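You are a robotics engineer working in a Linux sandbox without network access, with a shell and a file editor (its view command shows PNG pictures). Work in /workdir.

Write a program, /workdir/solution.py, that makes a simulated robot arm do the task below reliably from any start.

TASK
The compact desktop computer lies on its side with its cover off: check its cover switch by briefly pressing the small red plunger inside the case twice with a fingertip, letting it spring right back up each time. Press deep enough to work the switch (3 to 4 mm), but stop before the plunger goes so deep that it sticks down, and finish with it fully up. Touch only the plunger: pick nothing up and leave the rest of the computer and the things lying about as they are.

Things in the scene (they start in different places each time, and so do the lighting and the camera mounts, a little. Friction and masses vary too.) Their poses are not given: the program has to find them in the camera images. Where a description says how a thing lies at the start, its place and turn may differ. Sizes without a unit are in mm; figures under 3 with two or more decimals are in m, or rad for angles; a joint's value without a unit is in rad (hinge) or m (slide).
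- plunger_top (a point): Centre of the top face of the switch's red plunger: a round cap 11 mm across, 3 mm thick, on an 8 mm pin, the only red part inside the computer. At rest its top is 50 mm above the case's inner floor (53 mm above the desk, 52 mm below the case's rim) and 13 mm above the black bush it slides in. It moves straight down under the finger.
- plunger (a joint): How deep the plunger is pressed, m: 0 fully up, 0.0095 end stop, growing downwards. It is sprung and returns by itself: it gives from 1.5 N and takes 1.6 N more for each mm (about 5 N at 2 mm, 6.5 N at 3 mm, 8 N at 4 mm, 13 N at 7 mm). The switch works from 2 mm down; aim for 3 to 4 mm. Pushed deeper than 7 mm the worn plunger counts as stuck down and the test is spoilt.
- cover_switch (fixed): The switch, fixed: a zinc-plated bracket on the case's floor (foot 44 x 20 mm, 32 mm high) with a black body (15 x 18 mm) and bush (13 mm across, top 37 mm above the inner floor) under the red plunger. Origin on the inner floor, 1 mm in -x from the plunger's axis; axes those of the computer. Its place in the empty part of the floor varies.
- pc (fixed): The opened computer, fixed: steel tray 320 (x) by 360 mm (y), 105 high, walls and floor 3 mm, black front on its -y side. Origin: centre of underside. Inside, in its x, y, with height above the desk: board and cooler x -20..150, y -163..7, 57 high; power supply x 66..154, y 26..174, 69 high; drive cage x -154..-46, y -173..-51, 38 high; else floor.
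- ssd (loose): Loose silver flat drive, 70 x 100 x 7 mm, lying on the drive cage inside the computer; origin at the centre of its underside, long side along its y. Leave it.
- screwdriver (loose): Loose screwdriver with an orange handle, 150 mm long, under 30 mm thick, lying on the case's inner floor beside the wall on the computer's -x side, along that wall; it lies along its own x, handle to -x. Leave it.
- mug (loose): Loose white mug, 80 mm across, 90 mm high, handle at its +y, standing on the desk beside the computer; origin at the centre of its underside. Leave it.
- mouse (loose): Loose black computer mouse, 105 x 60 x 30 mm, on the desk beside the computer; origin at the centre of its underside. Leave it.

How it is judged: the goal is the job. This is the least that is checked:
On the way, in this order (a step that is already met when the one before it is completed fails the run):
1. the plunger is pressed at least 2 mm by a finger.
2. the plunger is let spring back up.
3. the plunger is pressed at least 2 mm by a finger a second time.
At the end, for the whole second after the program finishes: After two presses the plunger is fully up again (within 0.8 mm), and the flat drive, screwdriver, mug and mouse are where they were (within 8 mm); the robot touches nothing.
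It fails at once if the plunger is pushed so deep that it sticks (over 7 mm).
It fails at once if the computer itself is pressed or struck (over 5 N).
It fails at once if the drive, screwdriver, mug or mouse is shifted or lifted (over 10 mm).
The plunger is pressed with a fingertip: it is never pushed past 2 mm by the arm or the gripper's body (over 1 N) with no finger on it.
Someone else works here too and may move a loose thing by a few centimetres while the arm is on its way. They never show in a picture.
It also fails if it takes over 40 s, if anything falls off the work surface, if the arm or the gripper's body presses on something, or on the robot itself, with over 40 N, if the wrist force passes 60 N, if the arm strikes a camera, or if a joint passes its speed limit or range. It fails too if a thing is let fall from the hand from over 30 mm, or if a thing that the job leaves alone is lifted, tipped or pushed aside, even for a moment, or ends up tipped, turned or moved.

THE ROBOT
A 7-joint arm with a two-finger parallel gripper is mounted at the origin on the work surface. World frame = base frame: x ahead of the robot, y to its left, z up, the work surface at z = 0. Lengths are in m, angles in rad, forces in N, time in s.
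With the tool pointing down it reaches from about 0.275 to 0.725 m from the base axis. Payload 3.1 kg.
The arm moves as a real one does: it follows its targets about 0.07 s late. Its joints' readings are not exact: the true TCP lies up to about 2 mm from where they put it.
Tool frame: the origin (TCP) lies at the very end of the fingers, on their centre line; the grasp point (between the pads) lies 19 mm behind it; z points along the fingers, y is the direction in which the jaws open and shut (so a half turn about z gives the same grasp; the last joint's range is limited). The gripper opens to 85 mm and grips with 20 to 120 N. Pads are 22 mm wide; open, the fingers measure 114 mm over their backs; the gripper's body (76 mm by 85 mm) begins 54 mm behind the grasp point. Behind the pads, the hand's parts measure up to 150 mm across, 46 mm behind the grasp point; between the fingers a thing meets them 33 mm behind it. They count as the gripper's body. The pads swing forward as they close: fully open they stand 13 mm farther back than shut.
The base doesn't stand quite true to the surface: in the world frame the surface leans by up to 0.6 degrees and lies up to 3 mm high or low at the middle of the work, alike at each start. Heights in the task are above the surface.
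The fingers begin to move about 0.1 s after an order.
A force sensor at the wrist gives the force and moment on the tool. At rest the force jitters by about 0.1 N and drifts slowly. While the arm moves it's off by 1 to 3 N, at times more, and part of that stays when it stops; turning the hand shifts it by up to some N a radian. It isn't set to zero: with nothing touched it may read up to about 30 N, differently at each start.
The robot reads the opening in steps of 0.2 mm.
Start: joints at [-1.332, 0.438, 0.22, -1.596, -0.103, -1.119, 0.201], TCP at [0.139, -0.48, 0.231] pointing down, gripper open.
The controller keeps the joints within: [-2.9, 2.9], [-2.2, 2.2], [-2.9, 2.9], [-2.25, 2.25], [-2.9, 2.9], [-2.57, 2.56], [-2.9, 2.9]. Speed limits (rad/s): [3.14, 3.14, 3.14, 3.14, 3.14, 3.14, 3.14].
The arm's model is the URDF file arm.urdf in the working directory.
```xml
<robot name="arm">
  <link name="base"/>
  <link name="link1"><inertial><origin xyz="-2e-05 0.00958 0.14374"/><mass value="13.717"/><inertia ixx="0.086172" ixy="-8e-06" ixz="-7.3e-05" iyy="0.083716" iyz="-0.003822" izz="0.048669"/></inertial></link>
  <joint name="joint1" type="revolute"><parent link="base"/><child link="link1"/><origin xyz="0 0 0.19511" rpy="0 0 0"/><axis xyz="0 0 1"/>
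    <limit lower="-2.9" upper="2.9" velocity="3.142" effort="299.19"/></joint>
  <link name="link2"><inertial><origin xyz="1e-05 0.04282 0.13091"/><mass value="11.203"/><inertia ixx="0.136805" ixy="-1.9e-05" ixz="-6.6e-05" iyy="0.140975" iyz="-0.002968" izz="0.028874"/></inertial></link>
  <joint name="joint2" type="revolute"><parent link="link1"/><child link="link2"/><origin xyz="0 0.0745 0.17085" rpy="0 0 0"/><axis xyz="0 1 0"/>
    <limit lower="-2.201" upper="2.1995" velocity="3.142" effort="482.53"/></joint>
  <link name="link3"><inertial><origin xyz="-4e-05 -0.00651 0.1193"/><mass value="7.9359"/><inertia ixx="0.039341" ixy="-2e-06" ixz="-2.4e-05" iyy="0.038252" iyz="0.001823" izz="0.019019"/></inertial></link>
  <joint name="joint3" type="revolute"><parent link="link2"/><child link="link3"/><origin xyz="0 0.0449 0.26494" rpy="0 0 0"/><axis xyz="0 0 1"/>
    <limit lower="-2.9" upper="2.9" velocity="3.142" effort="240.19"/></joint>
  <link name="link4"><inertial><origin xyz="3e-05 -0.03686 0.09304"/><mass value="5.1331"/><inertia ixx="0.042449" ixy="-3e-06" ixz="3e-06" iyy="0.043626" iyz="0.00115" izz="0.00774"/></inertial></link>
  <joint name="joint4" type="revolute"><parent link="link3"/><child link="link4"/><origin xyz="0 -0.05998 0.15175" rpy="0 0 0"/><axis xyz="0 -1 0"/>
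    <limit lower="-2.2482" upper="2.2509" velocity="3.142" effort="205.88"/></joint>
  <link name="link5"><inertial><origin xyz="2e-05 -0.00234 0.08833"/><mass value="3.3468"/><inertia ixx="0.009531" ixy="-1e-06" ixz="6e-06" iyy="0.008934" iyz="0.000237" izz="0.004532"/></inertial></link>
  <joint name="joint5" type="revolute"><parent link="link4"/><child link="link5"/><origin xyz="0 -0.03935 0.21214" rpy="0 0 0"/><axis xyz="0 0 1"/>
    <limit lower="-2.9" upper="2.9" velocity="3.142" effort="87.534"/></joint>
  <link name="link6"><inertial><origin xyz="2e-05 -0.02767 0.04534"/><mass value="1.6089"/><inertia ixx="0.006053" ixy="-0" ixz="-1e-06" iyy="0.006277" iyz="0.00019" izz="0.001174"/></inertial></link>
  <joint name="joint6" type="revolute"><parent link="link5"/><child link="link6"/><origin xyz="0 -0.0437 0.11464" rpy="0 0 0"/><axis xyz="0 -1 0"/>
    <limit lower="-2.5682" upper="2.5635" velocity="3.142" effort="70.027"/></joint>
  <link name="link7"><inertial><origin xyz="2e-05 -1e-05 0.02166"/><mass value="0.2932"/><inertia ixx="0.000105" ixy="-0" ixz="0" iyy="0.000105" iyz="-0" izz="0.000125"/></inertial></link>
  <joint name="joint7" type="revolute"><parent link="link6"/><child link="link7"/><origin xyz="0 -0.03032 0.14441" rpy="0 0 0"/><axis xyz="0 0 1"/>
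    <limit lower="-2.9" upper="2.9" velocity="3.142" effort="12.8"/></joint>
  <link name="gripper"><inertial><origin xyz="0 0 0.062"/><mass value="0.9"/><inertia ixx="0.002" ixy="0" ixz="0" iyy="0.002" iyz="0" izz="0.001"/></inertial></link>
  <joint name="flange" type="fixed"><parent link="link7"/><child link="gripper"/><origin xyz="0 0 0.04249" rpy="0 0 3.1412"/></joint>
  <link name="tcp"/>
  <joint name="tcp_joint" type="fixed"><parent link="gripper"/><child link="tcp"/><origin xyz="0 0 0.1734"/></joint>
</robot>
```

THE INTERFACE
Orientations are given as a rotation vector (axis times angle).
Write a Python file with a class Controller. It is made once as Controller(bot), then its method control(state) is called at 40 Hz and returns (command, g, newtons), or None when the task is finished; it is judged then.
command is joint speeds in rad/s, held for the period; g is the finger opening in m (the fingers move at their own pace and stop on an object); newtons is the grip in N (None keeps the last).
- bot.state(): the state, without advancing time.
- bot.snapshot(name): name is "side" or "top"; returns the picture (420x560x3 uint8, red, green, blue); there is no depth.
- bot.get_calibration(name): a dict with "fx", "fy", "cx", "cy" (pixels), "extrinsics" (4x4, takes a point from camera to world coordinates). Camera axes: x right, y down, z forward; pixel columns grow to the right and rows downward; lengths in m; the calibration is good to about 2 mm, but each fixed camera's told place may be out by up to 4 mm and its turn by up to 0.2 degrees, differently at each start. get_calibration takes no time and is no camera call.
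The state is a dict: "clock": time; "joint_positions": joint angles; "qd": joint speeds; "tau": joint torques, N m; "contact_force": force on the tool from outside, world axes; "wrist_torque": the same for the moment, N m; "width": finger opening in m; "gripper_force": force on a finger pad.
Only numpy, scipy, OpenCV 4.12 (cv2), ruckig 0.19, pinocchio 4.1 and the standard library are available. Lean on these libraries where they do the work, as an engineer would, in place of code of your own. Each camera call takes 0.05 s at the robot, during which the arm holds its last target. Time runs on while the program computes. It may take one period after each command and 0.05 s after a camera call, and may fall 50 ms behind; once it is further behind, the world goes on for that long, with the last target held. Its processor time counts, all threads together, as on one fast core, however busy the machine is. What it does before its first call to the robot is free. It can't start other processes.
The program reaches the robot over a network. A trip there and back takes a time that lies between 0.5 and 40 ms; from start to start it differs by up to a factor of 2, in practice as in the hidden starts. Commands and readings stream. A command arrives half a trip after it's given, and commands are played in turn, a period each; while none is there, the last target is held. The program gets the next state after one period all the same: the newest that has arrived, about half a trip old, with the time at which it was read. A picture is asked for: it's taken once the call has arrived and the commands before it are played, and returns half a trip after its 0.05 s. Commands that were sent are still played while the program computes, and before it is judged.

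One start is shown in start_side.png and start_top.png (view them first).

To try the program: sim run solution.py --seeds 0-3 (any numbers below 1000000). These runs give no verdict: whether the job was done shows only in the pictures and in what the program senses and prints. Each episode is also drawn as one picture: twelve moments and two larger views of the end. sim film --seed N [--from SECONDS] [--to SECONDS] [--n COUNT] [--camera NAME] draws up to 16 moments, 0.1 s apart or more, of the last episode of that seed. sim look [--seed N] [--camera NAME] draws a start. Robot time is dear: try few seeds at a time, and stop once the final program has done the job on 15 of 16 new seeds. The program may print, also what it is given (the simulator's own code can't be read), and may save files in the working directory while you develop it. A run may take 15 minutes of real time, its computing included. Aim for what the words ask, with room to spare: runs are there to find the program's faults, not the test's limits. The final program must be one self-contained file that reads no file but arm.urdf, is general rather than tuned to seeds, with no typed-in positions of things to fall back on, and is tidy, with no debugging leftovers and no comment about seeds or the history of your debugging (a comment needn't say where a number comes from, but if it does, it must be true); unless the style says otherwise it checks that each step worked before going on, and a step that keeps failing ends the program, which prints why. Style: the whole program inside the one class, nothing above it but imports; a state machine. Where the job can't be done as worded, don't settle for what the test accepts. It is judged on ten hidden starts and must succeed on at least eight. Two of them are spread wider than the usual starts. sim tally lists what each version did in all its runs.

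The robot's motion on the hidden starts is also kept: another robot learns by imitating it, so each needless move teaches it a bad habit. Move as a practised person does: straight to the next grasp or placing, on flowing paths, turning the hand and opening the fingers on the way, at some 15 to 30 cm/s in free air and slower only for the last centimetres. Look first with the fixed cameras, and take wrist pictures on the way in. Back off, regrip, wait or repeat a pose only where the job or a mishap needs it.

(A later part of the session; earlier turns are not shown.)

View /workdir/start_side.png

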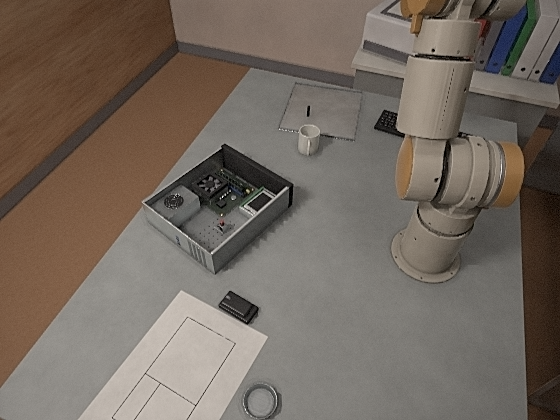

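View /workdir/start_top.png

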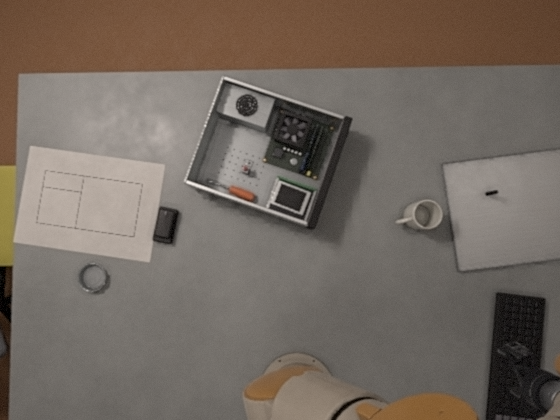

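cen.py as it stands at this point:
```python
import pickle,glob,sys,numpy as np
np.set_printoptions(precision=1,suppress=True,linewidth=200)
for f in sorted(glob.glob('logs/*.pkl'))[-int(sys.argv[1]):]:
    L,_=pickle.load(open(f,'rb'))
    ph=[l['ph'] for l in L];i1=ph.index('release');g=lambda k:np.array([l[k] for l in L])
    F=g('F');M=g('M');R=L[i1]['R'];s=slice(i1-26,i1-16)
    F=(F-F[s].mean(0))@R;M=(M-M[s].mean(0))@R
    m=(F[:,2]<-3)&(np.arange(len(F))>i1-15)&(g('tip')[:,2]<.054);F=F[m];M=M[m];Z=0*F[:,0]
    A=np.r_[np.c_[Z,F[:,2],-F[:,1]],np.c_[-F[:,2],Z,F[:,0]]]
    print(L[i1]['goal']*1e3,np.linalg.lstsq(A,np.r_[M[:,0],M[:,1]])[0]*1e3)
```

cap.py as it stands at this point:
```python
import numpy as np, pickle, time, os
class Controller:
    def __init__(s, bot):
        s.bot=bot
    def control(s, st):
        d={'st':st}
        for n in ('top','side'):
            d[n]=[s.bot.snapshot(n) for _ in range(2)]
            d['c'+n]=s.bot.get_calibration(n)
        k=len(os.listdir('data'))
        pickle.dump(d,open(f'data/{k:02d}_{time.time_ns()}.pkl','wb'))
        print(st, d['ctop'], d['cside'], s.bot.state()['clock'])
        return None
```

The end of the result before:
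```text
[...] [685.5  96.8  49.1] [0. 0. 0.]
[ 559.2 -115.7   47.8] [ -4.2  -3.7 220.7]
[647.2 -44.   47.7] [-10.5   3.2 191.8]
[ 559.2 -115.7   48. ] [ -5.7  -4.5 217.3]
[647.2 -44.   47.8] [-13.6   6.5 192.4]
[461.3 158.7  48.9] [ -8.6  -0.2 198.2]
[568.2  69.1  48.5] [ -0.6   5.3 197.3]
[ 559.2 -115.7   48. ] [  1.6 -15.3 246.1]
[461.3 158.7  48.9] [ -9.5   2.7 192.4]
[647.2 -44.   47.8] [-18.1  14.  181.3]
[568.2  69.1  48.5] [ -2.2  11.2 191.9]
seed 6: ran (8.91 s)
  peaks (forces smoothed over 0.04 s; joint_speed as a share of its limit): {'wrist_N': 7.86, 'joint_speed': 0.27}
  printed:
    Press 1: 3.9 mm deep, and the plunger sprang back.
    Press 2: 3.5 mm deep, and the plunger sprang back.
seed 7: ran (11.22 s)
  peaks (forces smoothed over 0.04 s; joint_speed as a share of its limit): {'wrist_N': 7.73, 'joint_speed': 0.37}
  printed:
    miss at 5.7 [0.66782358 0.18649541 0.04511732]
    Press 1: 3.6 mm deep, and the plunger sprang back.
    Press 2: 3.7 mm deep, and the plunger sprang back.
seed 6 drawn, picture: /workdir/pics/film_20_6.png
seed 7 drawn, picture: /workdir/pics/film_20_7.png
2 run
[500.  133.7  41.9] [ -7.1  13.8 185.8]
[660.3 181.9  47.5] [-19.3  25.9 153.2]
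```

```bash
cd /workdir; cat > cen.py <<'E'
import pickle,glob,sys,numpy as np
np.set_printoptions(precision=1,suppress=True,linewidth=200)
for f in sorted(glob.glob('logs/*.pkl'))[2:][-int(sys.argv[1]):]:
    L,_=pickle.load(open(f,'rb'))
    ph=[l['ph'] for l in L];i1=ph.index('release');g=lambda k:np.array([l[k] for l in L])
    F=g('F');M=g('M');R=L[i1]['R'];s=slice(i1-30,i1-18)
    F=(F-F[s].mean(0))@R;M=(M-M[s].mean(0))@R
    m=(F[:,2]<-3)&(np.arange(len(F))>i1-15)&(np.arange(len(F))<i1+4);F=F[m];M=M[m];Z=0*F[:,0]
    o=[]
    for l in (.1734,.195,.216):
        o.append(np.array([np.mean((l*F[:,0]-M[:,1])/F[:,2]),np.mean((M[:,0]+l*F[:,1])/F[:,2])])*1e3)
    print(L[i1]['goal']*1e3,F.mean(0),*o)
E
python cen.py 12; sim film --seed 6 --from 4.2 --to 6.5 --n 6 --camera side
```

```text
[ 559.2 -115.7   47.8] [-1.2  0.8 -5.6] [-20.7   0.5] [-15.9  -2.7] [-11.4  -5.9]
[647.2 -44.   47.7] [-1.9  0.3 -5.1] [-24.   16.2] [-16.3  15.1] [-8.9 13.9]
[ 559.2 -115.7   48. ] [-1.2  0.8 -5.4] [-20.7   0.3] [-16.   -2.9] [-11.4  -6.1]
[647.2 -44.   47.8] [-1.9  0.3 -5. ] [-21.9  15. ] [-14.1  13.8] [-6.5 12.6]
[461.3 158.7  48.9] [-3.7  1.5 -5.1] [-14.8  -2.9] [ 0.5 -9.4] [ 15.3 -15.7]
[568.2  69.1  48.5] [-1.9  0.4 -5.7] [-4.8 14.5] [ 2.2 12.7] [ 8.9 11. ]
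[ 559.2 -115.7   48. ] [-1.2  0.8 -5.4] [-20.7   0.3] [-15.9  -2.9] [-11.4  -6.1]
[461.3 158.7  48.9] [-3.7  1.5 -5.1] [-14.8  -2.9] [ 0.5 -9.5] [ 15.4 -15.8]
[647.2 -44.   47.8] [-1.9  0.3 -5. ] [-22.  15.] [-14.2  13.8] [-6.5 12.6]
[568.2  69.1  48.5] [-1.9  0.4 -5.7] [-4.8 14.5] [ 2.2 12.7] [ 9. 11.]
[500.  133.7  41.9] [-0.7  1.  -6.1] [-10.4  17.2] [-7.7 13.4] [-5.1  9.7]
[660.3 181.9  47.5] [-1.2  0.8 -5.3] [-17.7  28.3] [-13.  25.] [-8.4 21.8]
picture: /workdir/pics/part_0_6.png
```

```bash
cd /workdir; mkdir -p shots; cat dev.py - > shot.py <<'E'
    def press(s):
        if not hasattr(s,'shot') and s.tip[2]<0.060:
            s.shot=1; c=s.bot.get_calibration('side'); im=s.bot.snapshot('side')
            p=np.linalg.inv(c['extrinsics'])@np.r_[s.spot,.055,1]
            u,v=int(p[0]/p[2]*c['fx']+c['cx']),int(p[1]/p[2]*c['fy']+c['cy'])
            cv2.imwrite(f'shots/{time.time_ns()}.png',cv2.resize(np.clip(im[v-28:v+14,u-20:u+20,::-1]*1.7,0,255).astype(np.uint8),None,fx=10,fy=10,interpolation=cv2.INTER_CUBIC))
        super().press()
E
sim run shot.py --seeds 8-13; python -c "
import cv2,glob;a=[cv2.imread(f) for f in sorted(glob.glob('shots/*'))];cv2.imwrite('z.png',cv2.vconcat([cv2.hconcat(a[:3]),cv2.hconcat(a[3:6])]))"
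```

View /workdir/z.png

```text
seed 8: ran (8.18 s)
  peaks (forces smoothed over 0.04 s; joint_speed as a share of its limit): {'wrist_N': 7.78, 'joint_speed': 0.27}
  printed:
    Press 1: 3.6 mm deep, and the plunger sprang back.
    Press 2: 3.6 mm deep, and the plunger sprang back.
seed 9: ran (8.57 s)
  peaks (forces smoothed over 0.04 s; joint_speed as a share of its limit): {'wrist_N': 8.25, 'joint_speed': 0.26}
  printed:
    Press 1: 3.4 mm deep, and the plunger sprang back.
    Press 2: 3.3 mm deep, and the plunger sprang back.
seed 10: ran (8.05 s)
  peaks (forces smoothed over 0.04 s; joint_speed as a share of its limit): {'wrist_N': 7.95, 'joint_speed': 0.24}
  printed:
    Press 1: 3.4 mm deep, and the plunger sprang back.
    Press 2: 3.2 mm deep, and the plunger sprang back.
seed 11: ran (8.12 s)
  peaks (forces smoothed over 0.04 s; joint_speed as a share of its limit): {'wrist_N': 8.66, 'joint_speed': 0.28}
  printed:
    Press 1: 3.5 mm deep, and the plunger sprang back.
    Press 2: 3.6 mm deep, and the plunger sprang back.
seed 12: ran (8.66 s)
  peaks (forces smoothed over 0.04 s; joint_speed as a share of its limit): {'wrist_N': 9.0, 'joint_speed': 0.27}
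  printed:
    Press 1: 3.4 mm deep, and the plunger sprang back.
    Press 2: 3.4 mm deep, and the plunger sprang back.
seed 13: ran (9.07 s)
  peaks (forces smoothed over 0.04 s; joint_speed as a share of its limit): {'wrist_N': 8.51, 'joint_speed': 0.31}
  printed:
    Press 1: 3.5 mm deep, and the plunger sprang back.
    Press 2: 3.5 mm deep, and the plunger sprang back.
seed 8 drawn, picture: /workdir/pics/film_26_8.png
seed 9 drawn, picture: /workdir/pics/film_26_9.png
seed 10 drawn, picture: /workdir/pics/film_26_10.png
seed 11 drawn, picture: /workdir/pics/film_26_11.png
seed 12 drawn, picture: /workdir/pics/film_26_12.png
seed 13 drawn, picture: /workdir/pics/film_26_13.png
6 run
```

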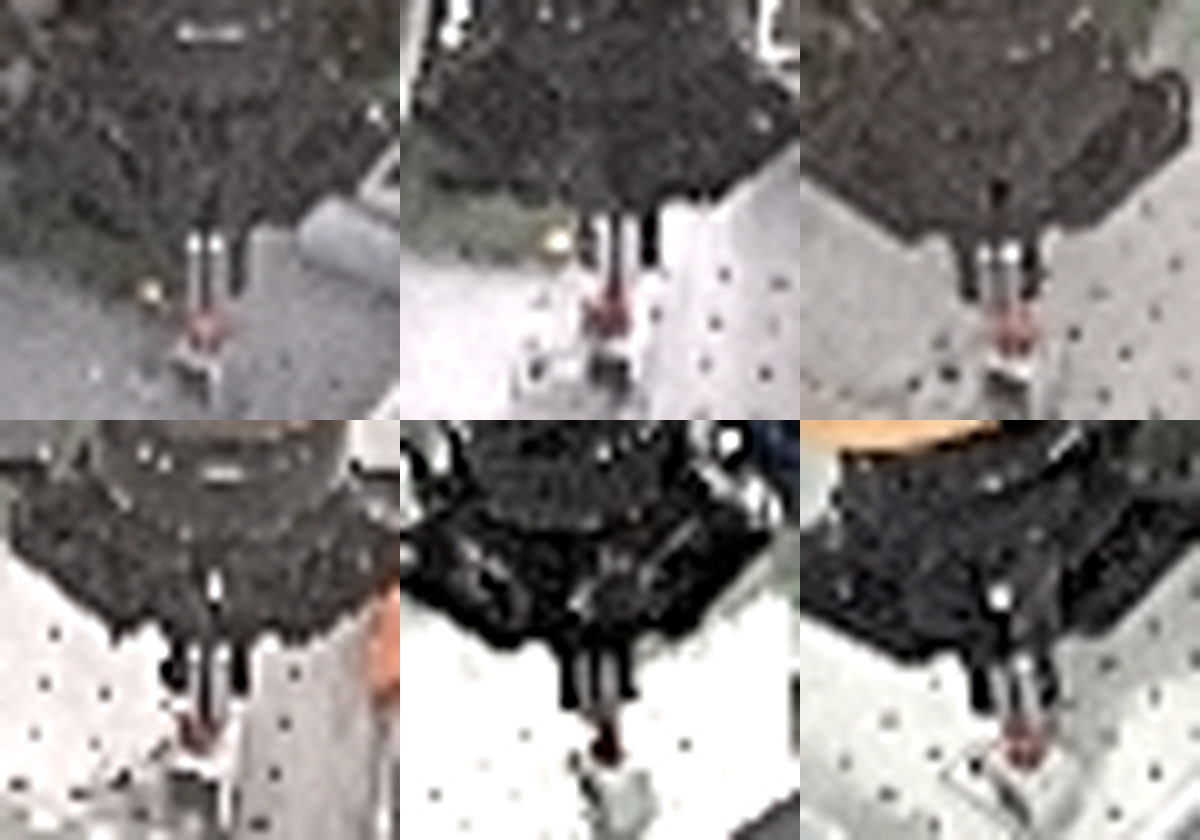

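```bash
cd /workdir; python - <<'E'
import pickle,glob,numpy as np
from solution import Controller
P=[pickle.load(open(f,'rb')) for f in sorted(glob.glob('data/*.pkl'))]+[pickle.load(open(f,'rb'))[1] for f in sorted(glob.glob('logs/*.pkl'))[-8:]]
for d in P:
    o=[]
    for gain in ([1,1,1],[.6,.6,.6],[1.4,1.4,1.4],[1.15,1,.8],[.85,1,1.2]):
        class B:
            snapshot=staticmethod(lambda n:np.clip(d[n][0]*np.array(gain),0,255).astype(np.uint8));get_calibration=staticmethod(lambda n:d['c'+n])
        c=Controller(B);p=c.find_plunger()
        if not o:p0=p;print([[int(x['strength']) for x in c.red_dots(n)] for n in('top','side')],end=' ')
        o.append((len(c.red_dots('top')),len(c.red_dots('side')),None if p is None else round(float(np.linalg.norm(p-p0))*1e3,1)))
    print(o)
E
cat solution.py
```

```text
[[34], [23]] [(1, 1, 0.0), (1, 1, 0.0), (1, 1, 0.0), (1, 1, 0.1), (1, 1, 0.2)]
[[27], [23]] [(1, 1, 0.0), (1, 1, 0.0), (2, 1, 0.0), (1, 1, 0.8), (1, 1, 1.0)]
[[29], [29]] [(1, 1, 0.0), (1, 1, 0.0), (9, 1, 0.0), (1, 1, 0.5), (1, 1, 0.5)]
[[25], [22]] [(1, 1, 0.0), (1, 1, 0.1), (2, 1, 0.0), (1, 1, 0.5), (1, 1, 0.8)]
[[28], [32]] [(1, 1, 0.0), (1, 1, 0.0), (9, 2, 0.2), (1, 1, 1.2), (2, 1, 1.2)]
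[[23], [19]] [(1, 1, 0.0), (1, 1, 0.0), (1, 1, 0.0), (1, 1, 0.5), (1, 1, 0.7)]
[[24], [21]] [(1, 1, 0.0), (1, 1, 0.0), (1, 1, 0.0), (1, 1, 0.4), (1, 1, 0.3)]
[[25], [32]] [(1, 1, 0.0), (1, 1, 0.0), (1, 1, 0.1), (0, 1, None), (0, 1, None)]
[[25], [11]] [(1, 1, 0.0), (1, 0, 4.0), (1, 1, 0.1), (1, 1, 0.6), (1, 1, 1.2)]
[[25], [12]] [(1, 1, 0.0), (1, 0, 1.8), (1, 1, 0.1), (1, 0, 1.8), (0, 0, None)]
[[17], []] [(1, 0, 0.0), (1, 0, None), (1, 1, 3.4), (0, 1, None), (0, 0, None)]
[[24], [14]] [(1, 1, 0.0), (1, 0, 4.6), (6, 1, 0.0), (1, 3, 0.3), (1, 0, 5.3)]
[[16], []] [(1, 0, 0.0), (1, 0, None), (1, 1, 2.6), (3, 0, None), (2, 0, None)]
[[19], [14]] [(1, 1, 0.0), (1, 1, 0.1), (1, 1, 0.0), (1, 0, 79.6), (0, 0, None)]
from collections import deque

import cv2
import numpy as np
import pinocchio as pin
from ruckig import InputParameter, OutputParameter, Ruckig
from scipy.interpolate import BSpline


class Controller:
    """Presses the cover switch's plunger twice with the tips of the shut fingers.

    States: look -> approach -> press -> release -> press -> release -> leave.
    The cameras give the plunger's place; the wrist force gives its height and depth.
    Units are m, rad, N and s.
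    """

    DT = 0.025
    UP = np.array([0.0, 0.0, 1.0])

    # The plunger
    TOP_HEIGHT = 0.053
    PRELOAD = 1.5
    STIFFNESS = 1600.0
    PRESSES = 2
    AIM_DEPTH = 0.0037
    ENOUGH_DEPTH = 0.0032  # the release is ordered here; the arm runs on a little
    MAX_LOAD = 10.0

    # The cameras
    RED_HEIGHT = {"top": 0.052, "side": 0.050}  # middle of the red that each one sees
    VIEW_WEIGHT = {"top": 1.0, "side": 0.6}
    MAX_LOOKS = 3

    # The motion
    CARRY_HEIGHT = 0.17
    EXIT_HEIGHT = 0.13
    INNER_RADIUS = 0.40          # the way over keeps about this far from the base
    UPRIGHT_REACH = (0.36, 0.70)  # outside these radii the hand leans
    HAND_LENGTH = 0.36           # wrist to fingertips
    STANDOFF = 0.012             # the slow stroke starts this far above the expected top
    SEARCH_DEPTH = 0.008         # and gives up this far below it, short of the bush
    SIDESTEPS = (0.009, -0.009)  # along the jaws' axis, tried after a miss
    LIFT = 0.008
    FREE_SPEED = 0.28
    FEEL_SPEED = 0.015
    PRESS_SPEED = 0.022
    LAG_PERIODS = 5              # from giving a command to reading its result
    MAX_SHORTFALL = 0.002        # most that is added to a stroke to overcome joint friction
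    SHOULDER_LEAD = 0.005        # rising, the shoulder's friction would drag the fingertip sideways
    MAX_JOINT_SPEED = 2.0
    GRIP = 20.0
    SHOULDER = 1
    ROLL = 2                     # the upper arm's roll joint is scheduled, the others solved for
    SOLVED = [0, 1, 3, 4, 5, 6]

    def __init__(self, bot):
        self.bot = bot
        self.model = pin.buildModelFromUrdf("arm.urdf")
        self.data = self.model.createData()
        self.tcp = self.model.getFrameId("tcp")
        self.otg = Ruckig(1, self.DT)
        self.motion = InputParameter(1)
        self.step = OutputParameter(1)
        self.phase = self.look
        self.samples = []  # fingertip height and upward force since the state began
        self.sent_heights = deque(maxlen=self.LAG_PERIODS)
        self.q = None
        self.lead = 0.0
        self.top = None
        self.looks = 0
        self.misses = 0
        self.presses = 0

    def control(self, state):
        joints = np.array(state["joint_positions"])
        self.clock = state["clock"]
        self.width = state["width"]
        self.tip = self.pose(joints).translation
        self.samples.append((self.tip[2], state["contact_force"][2]))
        if self.q is None:
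            self.q = joints
            self.goal = self.pose(joints)
            self.roll = joints[self.ROLL]
        self.phase()
        if self.phase is None:
            return None
        self.sent_heights.append(self.goal.translation[2])
        return self.joint_speeds(), 0.0, self.GRIP

    def enter(self, phase):
        self.phase = phase
        self.since = self.clock
        self.samples = []

    def give_up(self, why):
        print(f"Stopped after {self.presses} of {self.PRESSES} presses: {why}.")
        self.enter(self.leave if self.goal.translation[2] < self.EXIT_HEIGHT else None)

    # States

    def look(self):
        """Find the plunger and plan one sweep from here down to just above it."""
        self.looks += 1
        self.spot = self.find_plunger()
        if self.spot is None:
            if self.looks >= self.MAX_LOOKS:
                self.give_up("no red plunger in the pictures")
            return
        here = self.goal.translation
        above = np.r_[self.spot, self.CARRY_HEIGHT]
        middle = (here + above) / 2
        middle[:2] *= max(1.0, self.INNER_RADIUS / np.linalg.norm(middle[:2]))
        end = np.r_[self.spot, self.TOP_HEIGHT + self.STANDOFF]
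        self.follow([here, middle, (middle + 2 * above) / 3, above, (above + 2 * end) / 3, end],
                    self.pressing_rotation())

    def approach(self):
        """Run along the path, turning the hand and bringing the elbow into the arm's plane."""
        length = self.lengths[-1]
        done = self.advance(length, self.FREE_SPEED, 0.4, self.FEEL_SPEED)
        s = self.motion.current_position[0]
        share = min(s / (0.8 * length), 1.0)
        share = share**2 * (3 - 2 * share)
        self.goal.translation = self.path(np.interp(s, self.lengths, self.knots)) - max(s - length, 0) * self.UP
        self.goal.rotation = pin.exp3(share * self.turn) @ self.first_rotation
        self.roll = (1 - share) * self.first_roll
        if not done:
            return
        self.restart_motion(self.goal.translation[2], -self.FEEL_SPEED)
        if self.width > 0.003:
            self.give_up("the fingers did not shut")
        elif np.linalg.norm(self.tip[:2] - self.goal.translation[:2]) > 0.006:
            self.give_up("the arm did not arrive over the plunger")
        else:
            self.enter(self.press)

    def press(self):
        """Go straight down until the spring shows that the plunger is deep enough."""
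        top, load = self.fit_spring()
        depth = top - self.tip[2]
        touching = depth > 0 and load > self.PRELOAD
        if touching:
            shortfall = np.clip(self.tip[2] - self.sent_heights[0], 0.0, self.MAX_SHORTFALL)
            target = top - self.AIM_DEPTH - shortfall
        elif self.top is not None:
            target = self.top - self.AIM_DEPTH
        else:
            target = self.TOP_HEIGHT - self.SEARCH_DEPTH
        speed = self.FEEL_SPEED if self.top is None else self.PRESS_SPEED
        self.move_to_height(target, speed, 0.5)

        if load > self.MAX_LOAD:
            self.give_up("the fingertip met something stiffer than the plunger")
        elif touching and depth >= self.ENOUGH_DEPTH:
            self.top = top
            self.presses += 1
            self.enter(self.release)
        elif not touching and self.sent_heights[0] < target + 0.0001:
            self.try_beside()
        elif self.clock - self.since > 4.0:
            self.give_up("the plunger did not go down")

    def release(self):
        """Lift off, and check that the plunger followed the fingertip back up."""
        last = self.presses == self.PRESSES
        self.move_to_height(self.EXIT_HEIGHT if last else self.top + self.LIFT, self.FREE_SPEED, 0.6)
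        if self.tip[2] > self.top + 0.003:
            top, _ = self.fit_spring()
            if top < self.top - 0.0015:
                self.give_up("the plunger did not spring back")
            else:
                depth = self.top - min(height for height, _ in self.samples)
                print(f"Press {self.presses}: {depth * 1000:.1f} mm deep, and the plunger sprang back.")
                self.enter(self.leave if last else self.press)
        elif self.clock - self.since > 2.0:
            self.give_up("the arm did not lift off the plunger")

    def leave(self):
        """Rise clear of the case."""
        if self.move_to_height(self.EXIT_HEIGHT, self.FREE_SPEED, 0.6):
            self.enter(None)

    def try_beside(self):
        """After a miss, hop sideways in the direction in which the fingertips are narrow."""
        if self.misses == len(self.SIDESTEPS):
            self.give_up("the fingertip kept missing the plunger")
            return
        here = self.goal.translation
        spot = self.spot + self.SIDESTEPS[self.misses] * self.goal.rotation[:2, 1]
        self.misses += 1
        self.top = None
        low = self.TOP_HEIGHT + self.STANDOFF
        high = low + self.STANDOFF
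        self.follow([here, np.r_[here[:2], low], np.r_[here[:2], high], np.r_[spot, high], np.r_[spot, low]],
                    self.goal.rotation)

    # Force

    def fit_spring(self):
        """Fit the plunger's spring law to this stroke's heights and forces.

        The sensor's offset is fitted too. Returns the height of the plunger's top (not above
        the fingertip if nothing is touched) and the present load.
        """
        heights, forces = np.array(self.samples).T
        near = heights < heights.min() + 0.008
        tops = heights.min() + np.arange(0.0, 0.007, 0.00005)
        tops = tops[tops <= heights.max()]
        depths = tops[:, None] - heights[near]
        offsets = forces[near] - (depths > 0) * (self.PRELOAD + self.STIFFNESS * depths)
        best = np.argmin(offsets.var(axis=1))
        return tops[best], forces[-1] - offsets[best].mean()

    # Motion

    def pose(self, q):
        pin.framesForwardKinematics(self.model, self.data, q)
        return self.data.oMf[self.tcp].copy()

    def joint_speeds(self):
        """Speeds that take the commanded joints to the goal pose in one period."""
        q = self.q.copy()
        q[self.ROLL] = self.roll
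        for _ in range(3):
            now = self.pose(q)
            error = np.r_[self.goal.translation - now.translation, pin.log3(self.goal.rotation @ now.rotation.T)]
            jac = pin.computeFrameJacobian(self.model, self.data, q, self.tcp, pin.LOCAL_WORLD_ALIGNED)
            jac = jac[:, self.SOLVED]
            q[self.SOLVED] += jac.T @ np.linalg.solve(jac @ jac.T + 1e-4 * np.eye(6), error)
        rising = self.phase in (self.release, self.leave)
        self.lead += 0.35 * (rising * self.SHOULDER_LEAD - self.lead)
        q[self.SHOULDER] -= self.lead
        q = np.clip(q, self.model.lowerPositionLimit + 0.02, self.model.upperPositionLimit - 0.02)
        speeds = (q - self.q) / self.DT
        speeds /= max(1.0, np.abs(speeds).max() / self.MAX_JOINT_SPEED)
        self.q = self.q + speeds * self.DT
        return speeds

    def restart_motion(self, position, velocity):
        self.motion.current_position = [position]
        self.motion.current_velocity = [velocity]
        self.motion.current_acceleration = [0.0]

    def advance(self, target, speed, accel, end_speed=0.0):
        """One period of a jerk-limited motion in one coordinate; True once it has arrived."""
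        motion = self.motion
        motion.target_position, motion.target_velocity = [target], [end_speed]
        motion.max_velocity, motion.max_acceleration, motion.max_jerk = [speed], [accel], [10 * accel]
        self.otg.update(motion, self.step)
        self.step.pass_to_input(motion)
        return self.step.time >= self.step.trajectory.duration

    def move_to_height(self, height, speed, accel):
        done = self.advance(height, speed, accel)
        self.goal.translation = np.r_[self.goal.translation[:2], self.motion.current_position]
        return done

    def follow(self, points, rotation):
        """Start an approach along the cubic spline with these control points."""
        spans = len(points) - 3
        self.path = BSpline(np.r_[0, 0, 0, np.linspace(0, 1, spans + 1), 1, 1, 1], np.array(points), 3)
        self.knots = np.linspace(0, 1, 1500)
        steps = np.linalg.norm(np.diff(self.path(self.knots), axis=0), axis=1)
        self.lengths = np.r_[0, np.cumsum(steps)]
        self.first_rotation = self.goal.rotation.copy()
        self.first_roll = self.roll
        self.turn = pin.log3(rotation @ self.first_rotation.T)
        self.restart_motion(0.0, 0.0)
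        self.enter(self.approach)

    def pressing_rotation(self):
        """Hand down, the pads' width along the side camera's sight, where the place is least sure."""
        sight = np.r_[self.spot - np.asarray(self.bot.get_calibration("side")["extrinsics"])[:2, 3], 0.0]
        sight *= np.copysign(1 / np.linalg.norm(sight), sight @ self.goal.rotation[:, 0])
        down = np.column_stack([sight, np.cross(sight, self.UP), -self.UP])
        radius = np.linalg.norm(self.spot)
        lean = (radius - np.clip(radius, *self.UPRIGHT_REACH)) / self.HAND_LENGTH
        return pin.exp3(lean * np.cross(np.r_[self.spot / radius, 0.0], self.UP)) @ down

    # Vision

    def find_plunger(self):
        """The plunger's x and y from both cameras, or from the top one if the rim hides it."""
        tops, sides = self.red_dots("top"), self.red_dots("side")
        pairs = [(a, b) for a in tops for b in sides if np.linalg.norm(a["place"] - b["place"]) < 0.025]
        if pairs:
            dots = max(pairs, key=lambda pair: pair[0]["strength"] + pair[1]["strength"])
            return np.linalg.solve(sum(dot["weight"] for dot in dots),
                                   sum(dot["weight"] @ dot["place"] for dot in dots))
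        clear = [dot for dot in tops if dot["strength"] > 13]
        return clear[0]["place"] if len(clear) == 1 else None

    def red_dots(self, name):
        """Small, round, red (not orange) spots within reach, placed at the plunger's height."""
        cal = self.bot.get_calibration(name)
        camera = np.asarray(cal["extrinsics"])
        image = cv2.GaussianBlur(self.bot.snapshot(name).astype(np.float32), (0, 0), 1.0)
        red = image[..., 0] - image[..., 1]
        yellow = image[..., 1] - image[..., 2]
        contrast = red - cv2.blur(red, (15, 15))
        peaks = (contrast > 6) & (contrast == cv2.dilate(contrast, np.ones((7, 7))))
        rows, cols = np.mgrid[-7:8, -7:8]
        radius = np.hypot(rows, cols)
        ring = (radius > 5.5) & (radius < 7.5)
        dots = []
        for v, u in np.argwhere(peaks[7:-7, 7:-7]) + 7:
            window = np.s_[v - 7:v + 8, u - 7:u + 8]
            patch = red[window] - np.median(red[window][ring])
            strength = patch[7, 7]
            tint = yellow[v, u] - np.median(yellow[window][ring])
            if strength < 9 or abs(tint) > 0.3 * strength or np.percentile(patch[ring], 80) > 0.35 * strength:
                continue
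            core = np.maximum(patch - 0.35 * strength, 0) * (radius < 4.5)
            x, y = u + np.average(cols, weights=core), v + np.average(rows, weights=core)
            ray = camera[:3, :3] @ [(x - cal["cx"]) / cal["fx"], (y - cal["cy"]) / cal["fy"], 1.0]
            ray /= np.linalg.norm(ray)
            place = camera[:2, 3] + ray[:2] * (self.RED_HEIGHT[name] - camera[2, 3]) / ray[2]
            if place[0] > 0 and 0.27 < np.linalg.norm(place) < 0.80:
                weight = self.VIEW_WEIGHT[name] * (np.eye(2) - np.outer(ray[:2], ray[:2]))
                dots.append({"strength": strength, "place": place, "weight": weight})
        return dots
```

```bash
cd /workdir; cat > v4.py <<'E'
import pickle,glob,numpy as np,cv2
LL=[pickle.load(open(f,'rb')) for f in sorted(glob.glob('logs/*.pkl'))[-6:]]
rows=[[],[],[],[]]
for L,d in LL:
    g=L[-1]['goal']
    for k,n in enumerate(('top','side')):
        c=d['c'+n];p=np.linalg.inv(c['extrinsics'])@np.r_[g[:2],.052,1]
        u,v=round(p[0]/p[2]*c['fx']+c['cx']),round(p[1]/p[2]*c['fy']+c['cy'])
        im=d[n][0];rows[k].append(cv2.resize(im[...,::-1],(280,210),interpolation=3))
        rows[k+2].append(cv2.resize(im[v-14:v+14,u-14:u+14,::-1],None,fx=10,fy=10,interpolation=0))
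        s=cv2.GaussianBlur(im.astype(np.float32),(0,0),1)
        print(n,s[v,u].round(),np.median(s[v-7:v+8,u-7:u+8],(0,1)).round())
cv2.imwrite('z.png',cv2.vconcat([cv2.hconcat(r) for r in rows]))
E
python v4.py
```

View /workdir/z.png

```text
top [113.  83.  85.] [107.  95.  98.]
side [74. 67. 69.] [75. 71. 72.]
top [107.  76.  77.] [115. 109. 111.]
side [93. 79. 81.] [113. 106. 108.]
top [79. 56. 54.] [93. 86. 84.]
side [79. 71. 70.] [105.  99.  98.]
top [114.  85.  82.] [107.  96.  94.]
side [76. 69. 69.] [91. 84. 83.]
top [66. 47. 46.] [77. 72. 70.]
side [96. 90. 88.] [142. 141. 138.]
top [124. 104. 101.] [150. 146. 142.]
side [71. 65. 64.] [94. 91. 89.]
```

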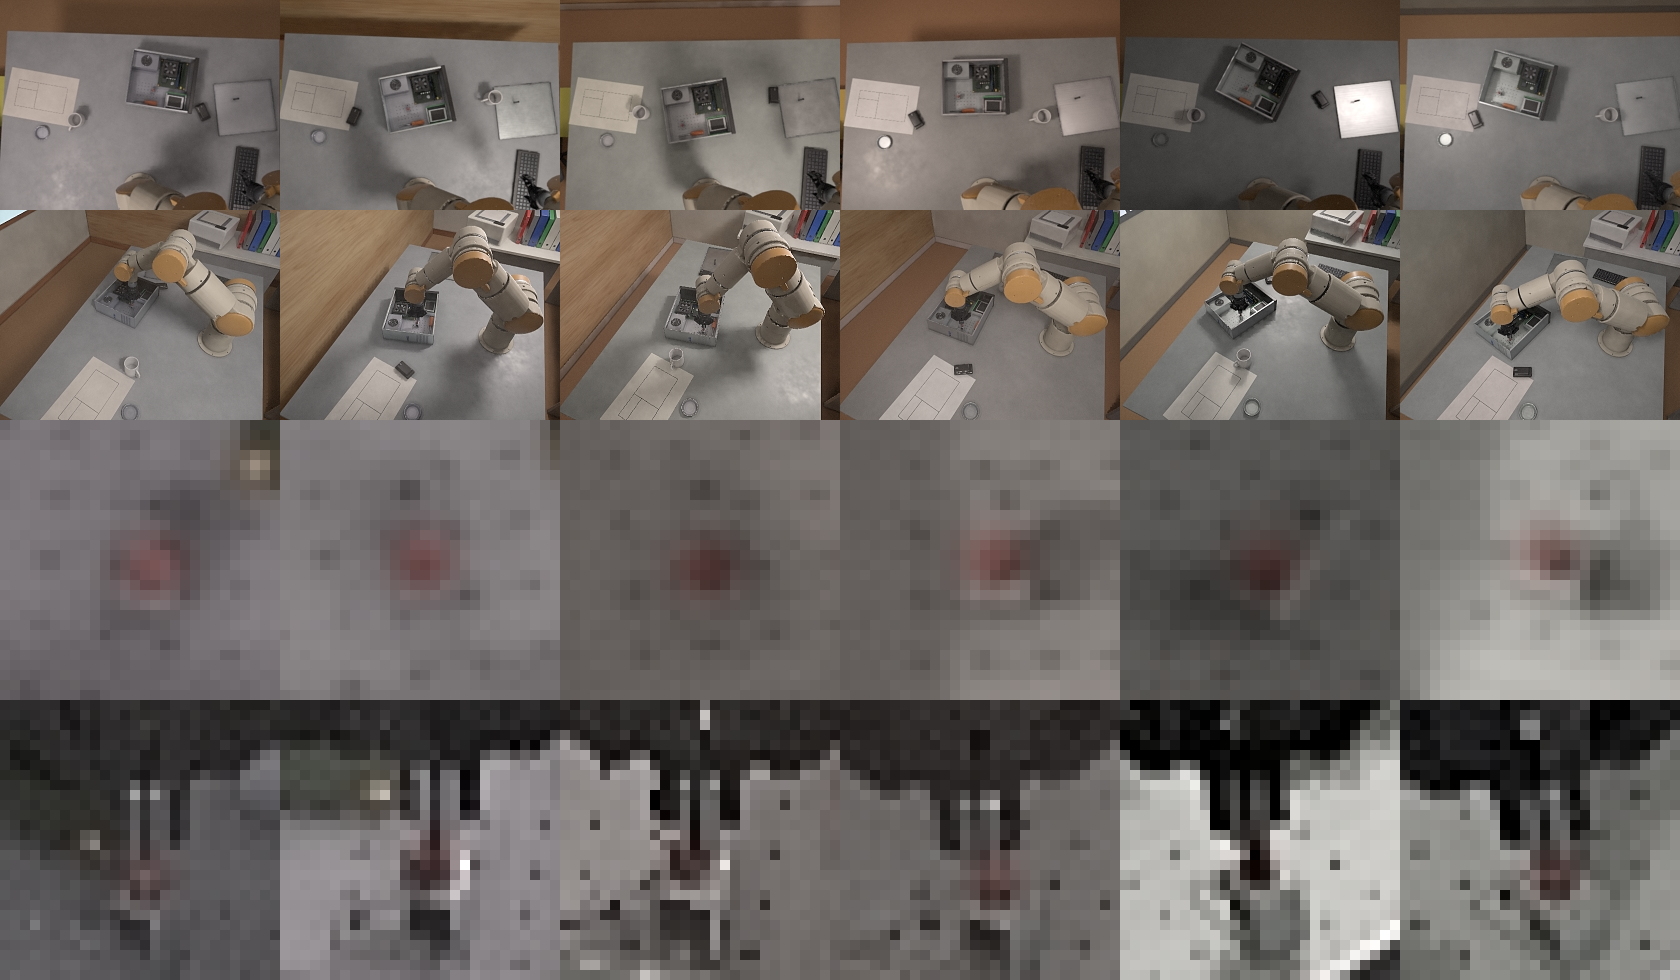

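```bash
cd /workdir; python - <<'E'
s=open('solution.py').read()
def rep(a,b):
    global s
    assert s.count(a)==1,a
    s=s.replace(a,b)
rep('''(0, 0), 1.0)
''','''(0, 0), 1.0)
        image *= self.DESK_GREY / np.median(image[100:-100:4, 140:-140:4], axis=(0, 1))
''')
rep('''    MAX_LOOKS = 3
''','''    DESK_GREY = 115.0  # each picture is balanced so that its middle, mostly desk, has this level
    MIN_REDNESS = 8.0
    MAX_LOOKS = 3
''')
rep('strength < 9 or abs(tint) > 0.3 * strength or np.percentile(patch[ring], 80) > 0.35 * strength:\n                continue',
'''strength < self.MIN_REDNESS or abs(tint) > 0.3 * strength:
                continue
            if np.percentile(patch[ring], 80) > 0.35 * strength:
                continue''')
rep('contrast > 6)','contrast > self.MIN_REDNESS / 2)')
rep('''        clear = [dot for dot in tops if dot["strength"] > 13]
        return clear[0]["place"] if len(clear) == 1 else None
''','''        strongest = max((dot["strength"] for dot in tops), default=0.0)
        rivals = [dot for dot in tops if dot["strength"] > 0.7 * strongest]
        return rivals[0]["place"] if len(rivals) == 1 and strongest > 1.5 * self.MIN_REDNESS else None
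''')
rep('''    INNER_RADIUS = 0.40          # the way over keeps about this far from the base
    UPRIGHT_REACH = (0.36, 0.70)  # outside these radii the hand leans
''','''    INNER_RADIUS = 0.40          # the way over keeps about this far from the base
    UPRIGHT_RADII = (0.36, 0.7)  # outside these the hand leans to reach
''')
rep('UPRIGHT_REACH','UPRIGHT_RADII')
open('solution.py','w').write(s)
E
sed -i '/print(st/d; s/range(2)/range(1)/' cap.py; sim run cap.py --seeds 12-29 | tail -1; cat > stress.py <<'E'
import pickle,glob,numpy as np,time
from solution import Controller
for f in sorted(glob.glob('data/*.pkl')):
    d=pickle.load(open(f,'rb'));o=[]
    for gain in ([1,1,1],[.6,.6,.6],[1.4,1.4,1.4],[1.15,1,.8],[.85,1,1.2]):
        class B:
            snapshot=staticmethod(lambda n:np.clip(d[n][0]*np.array(gain),0,255).astype(np.uint8));get_calibration=staticmethod(lambda n:d['c'+n])
        c=Controller(B);t=time.time();p=c.find_plunger();t=time.time()-t;a,b=c.red_dots('top'),c.red_dots('side')
        if not o:p0=p;print(p.round(3),int(t*1e3),[[int(x['strength']) for x in y] for y in(a,b)],((a[0]['place']-b[0]['place'])*1e3).round() if b else None,end=' ')
        o.append((len(a),len(b),None if p is None else round(float(np.linalg.norm(p-p0))*1e3,1)))
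    print(o[1:])
E
python stress.py
```

```text
18 run
[0.55  0.074] 19 [[34], [32]] [0. 2.] [(1, 1, 0.0), (1, 1, 0.0), (1, 1, 0.0), (1, 1, 0.0)]
[ 0.647 -0.044] 16 [[27], [24]] [-1. -9.] [(1, 1, 0.0), (2, 1, 0.0), (1, 1, 0.0), (1, 1, 0.0)]
[0.685 0.097] 19 [[28], [28]] [10. -6.] [(1, 1, 0.0), (1, 1, 0.0), (1, 1, 0.0), (1, 1, 0.1)]
[ 0.559 -0.116] 17 [[24], [21]] [ 1. -2.] [(1, 1, 0.1), (1, 1, 0.0), (1, 1, 0.0), (1, 1, 0.0)]
[0.461 0.158] 19 [[29], [32]] [ 0. -3.] [(1, 1, 0.0), (6, 2, 0.2), (1, 1, 0.0), (1, 1, 0.0)]
[0.568 0.069] 19 [[23], [19]] [-2. -7.] [(1, 1, 0.0), (1, 1, 0.0), (1, 1, 0.0), (1, 1, 0.0)]
[0.604 0.271] 17 [[21], [31]] [ 7. -2.] [(1, 1, 0.0), (1, 1, 0.0), (1, 1, 0.0), (1, 1, 0.0)]
[0.634 0.102] 16 [[26], [19]] [-1. -5.] [(1, 1, 0.0), (1, 1, 0.1), (5, 2, 0.1), (1, 1, 0.1)]
[0.616 0.123] 19 [[25], [23]] [-2.  0.] [(1, 1, 0.0), (1, 1, 1.2), (1, 1, 0.1), (1, 1, 0.1)]
[0.58  0.022] 19 [[19], [11]] [ 2. -3.] [(1, 1, 0.1), (1, 1, 0.7), (1, 0, 1.0), (1, 0, 1.0)]
[ 0.614 -0.024] 18 [[29], [22]] [-7. -2.] [(1, 1, 0.1), (2, 1, 0.0), (1, 1, 0.1), (1, 1, 0.0)]
[ 0.472 -0.053] 18 [[26], [29]] [-5.  5.] [(1, 1, 0.1), (1, 1, 0.0), (1, 1, 0.0), (1, 1, 0.0)]
[0.576 0.124] 17 [[26], [28]] [ 2. -8.] [(1, 1, 0.0), (1, 1, 0.0), (1, 1, 0.0), (1, 1, 0.0)]
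[0.656 0.118] 18 [[20], [17]] [-4.  2.] [(1, 1, 0.1), (3, 1, 0.0), (3, 1, 0.1), (1, 1, 0.1)]
[0.48  0.115] 23 [[25], [8, 24, 8]] [-81. 634.] [(1, 3, 0.0), (1, 3, 0.0), (1, 3, 0.0), (1, 3, 0.0)]
[0.649 0.102] 18 [[17], [23]] [ 9. -1.] [(1, 1, 0.1), (1, 2, 0.0), (1, 1, 0.0), (1, 1, 0.1)]
[0.578 0.02 ] 19 [[30], [22]] [ 2. -6.] [(1, 1, 0.0), (2, 1, 0.0), (1, 1, 0.1), (1, 1, 0.0)]
[0.495 0.128] 19 [[21], [21]] [ 4. -6.] [(1, 1, 0.0), (1, 1, 0.7), (1, 1, 0.1), (1, 1, 0.1)]
[0.435 0.038] 19 [[25], [31]] [-4.  7.] [(1, 1, 0.1), (1, 1, 0.0), (1, 1, 0.0), (1, 1, 0.0)]
[0.555 0.033] 19 [[23], [13]] [-1. -3.] [(1, 1, 0.1), (1, 1, 1.5), (1, 1, 1.4), (1, 1, 0.1)]
[0.492 0.042] 20 [[25], [26]] [-6. -3.] [(1, 1, 0.1), (1, 1, 0.0), (1, 1, 0.0), (1, 1, 0.0)]
[0.696 0.162] 21 [[32], [29]] [ 9. -7.] [(1, 1, 0.0), (1, 1, 0.4), (1, 1, 0.1), (1, 1, 0.0)]
[0.479 0.19 ] 19 [[24], [21]] [-0. -1.] [(1, 1, 0.1), (1, 1, 0.7), (1, 1, 0.5), (1, 1, 0.1)]
[0.53  0.061] 21 [[29], [23]] [ 5. -6.] [(1, 1, 0.0), (1, 1, 0.0), (1, 1, 0.0), (1, 1, 0.0)]
```

```bash
cd /workdir; sed -i 's/"side": 0.050}/"side": 0.048}/' solution.py; sim run solution.py --seeds 100-107 | grep -v drawn
```

```text
seed 100: ran (8.34 s)
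  peaks (forces smoothed over 0.04 s; joint_speed as a share of its limit): {'wrist_N': 7.99, 'joint_speed': 0.25}
  printed:
    Press 1: 3.6 mm deep, and the plunger sprang back.
    Press 2: 3.5 mm deep, and the plunger sprang back.
seed 101: ran (8.25 s)
  peaks (forces smoothed over 0.04 s; joint_speed as a share of its limit): {'wrist_N': 8.52, 'joint_speed': 0.27}
  printed:
    Press 1: 3.5 mm deep, and the plunger sprang back.
    Press 2: 3.4 mm deep, and the plunger sprang back.
seed 102: ran (8.05 s)
  peaks (forces smoothed over 0.04 s; joint_speed as a share of its limit): {'wrist_N': 8.62, 'joint_speed': 0.27}
  printed:
    Press 1: 3.4 mm deep, and the plunger sprang back.
    Press 2: 3.5 mm deep, and the plunger sprang back.
seed 103: ran (7.67 s)
  peaks (forces smoothed over 0.04 s; joint_speed as a share of its limit): {'wrist_N': 8.43, 'joint_speed': 0.28}
  printed:
    Press 1: 3.6 mm deep, and the plunger sprang back.
    Press 2: 3.5 mm deep, and the plunger sprang back.
seed 104: ran (8.45 s)
  peaks (forces smoothed over 0.04 s; joint_speed as a share of its limit): {'wrist_N': 8.34, 'joint_speed': 0.27}
  printed:
    Press 1: 3.5 mm deep, and the plunger sprang back.
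    Press 2: 3.4 mm deep, and the plunger sprang back.
seed 105: ran (8.09 s)
  peaks (forces smoothed over 0.04 s; joint_speed as a share of its limit): {'wrist_N': 8.44, 'joint_speed': 0.27}
  printed:
    Press 1: 3.6 mm deep, and the plunger sprang back.
    Press 2: 3.4 mm deep, and the plunger sprang back.
seed 106: ran (8.08 s)
  peaks (forces smoothed over 0.04 s; joint_speed as a share of its limit): {'wrist_N': 8.09, 'joint_speed': 0.24}
  printed:
    Press 1: 3.5 mm deep, and the plunger sprang back.
    Press 2: 3.5 mm deep, and the plunger sprang back.
seed 107: ran (7.99 s)
  peaks (forces smoothed over 0.04 s; joint_speed as a share of its limit): {'wrist_N': 8.62, 'joint_speed': 0.27}
  printed:
    Press 1: 3.6 mm deep, and the plunger sprang back.
    Press 2: 3.6 mm deep, and the plunger sprang back.
8 run
```

```bash
cd /workdir; sim run solution.py --seeds 108-115 | grep -v 'seed 1.[0-49] drawn'; sim tally; cp $(ls -t pics/film_*_113.png | head -1) z.png
```

View /workdir/z.png

```text
seed 108: ran (8.58 s)
  peaks (forces smoothed over 0.04 s; joint_speed as a share of its limit): {'wrist_N': 8.78, 'joint_speed': 0.29}
  printed:
    Press 1: 3.5 mm deep, and the plunger sprang back.
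    Press 2: 3.5 mm deep, and the plunger sprang back.
seed 109: ran (8.28 s)
  peaks (forces smoothed over 0.04 s; joint_speed as a share of its limit): {'wrist_N': 8.21, 'joint_speed': 0.27}
  printed:
    Press 1: 3.6 mm deep, and the plunger sprang back.
    Press 2: 3.5 mm deep, and the plunger sprang back.
seed 110: ran (8.32 s)
  peaks (forces smoothed over 0.04 s; joint_speed as a share of its limit): {'wrist_N': 7.9, 'joint_speed': 0.26}
  printed:
    Press 1: 3.5 mm deep, and the plunger sprang back.
    Press 2: 3.4 mm deep, and the plunger sprang back.
seed 111: ran (7.43 s)
  peaks (forces smoothed over 0.04 s; joint_speed as a share of its limit): {'wrist_N': 7.83, 'joint_speed': 0.27}
  printed:
    Press 1: 3.5 mm deep, and the plunger sprang back.
    Press 2: 3.5 mm deep, and the plunger sprang back.
seed 112: ran (8.22 s)
  peaks (forces smoothed over 0.04 s; joint_speed as a share of its limit): {'wrist_N': 8.53, 'joint_speed': 0.27}
  printed:
    Press 1: 3.6 mm deep, and the plunger sprang back.
    Press 2: 3.5 mm deep, and the plunger sprang back.
seed 113: ran (7.99 s)
  peaks (forces smoothed over 0.04 s; joint_speed as a share of its limit): {'wrist_N': 8.66, 'joint_speed': 0.27}
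  printed:
    Press 1: 3.5 mm deep, and the plunger sprang back.
    Press 2: 3.3 mm deep, and the plunger sprang back.
seed 114: ran (8.0 s)
  peaks (forces smoothed over 0.04 s; joint_speed as a share of its limit): {'wrist_N': 8.57, 'joint_speed': 0.27}
  printed:
    Press 1: 3.6 mm deep, and the plunger sprang back.
    Press 2: 3.2 mm deep, and the plunger sprang back.
seed 115: ran (7.76 s)
  peaks (forces smoothed over 0.04 s; joint_speed as a share of its limit): {'wrist_N': 7.96, 'joint_speed': 0.24}
  printed:
    Press 1: 3.6 mm deep, and the plunger sprang back.
    Press 2: 3.5 mm deep, and the plunger sprang back.
seed 108 drawn, picture: /workdir/pics/film_60_108.png
seed 115 drawn, picture: /workdir/pics/film_60_115.png
8 run
version 1, cap.py: 6 runs, on seeds 0-5; peak wrist force 0 N, highest fall 0 mm, largest shift of a thing to be left alone 0 mm
version 2, dev.py: 2 runs, on seeds 0-1; peak wrist force 8 N, highest fall 0 mm, largest shift of a thing to be left alone 0 mm
version 3, dev.py: 2 runs, on seeds 2-3; peak wrist force 8 N, highest fall 0 mm, largest shift of a thing to be left alone 0 mm
version 4, dev.py: 4 runs, on seeds 2-5; peak wrist force 8 N, highest fall 0 mm, largest shift of a thing to be left alone 0 mm
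version 5, dev.py: 4 runs, on seeds 2-5; peak wrist force 9 N, highest fall 0 mm, largest shift of a thing to be left alone 0 mm
version 6, miss.py: 2 runs, on seeds 6-7; peak wrist force 8 N, highest fall 0 mm, largest shift of a thing to be left alone 0 mm
version 7, shot.py: 6 runs, on seeds 8-13; peak wrist force 9 N, highest fall 0 mm, largest shift of a thing to be left alone 0 mm
version 8, cap.py: 18 runs, on seeds 12-29; peak wrist force 0 N, highest fall 0 mm, largest shift of a thing to be left alone 0 mm
version 9, solution.py as it stands: 16 runs, on seeds 100-115; peak wrist force 9 N, highest fall 0 mm, largest shift of a thing to be left alone 0 mm
```

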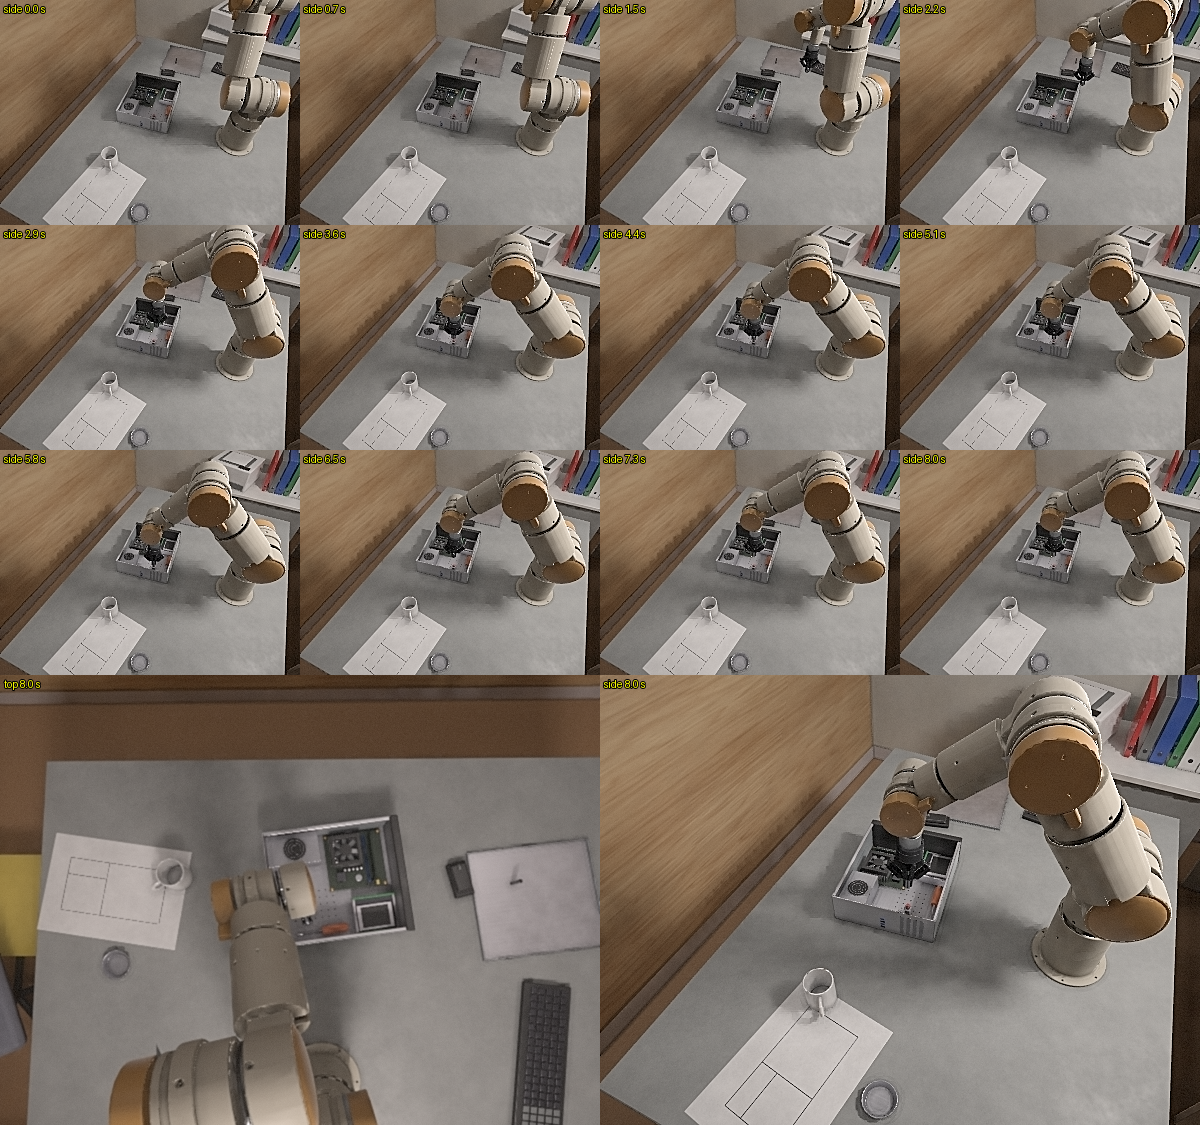

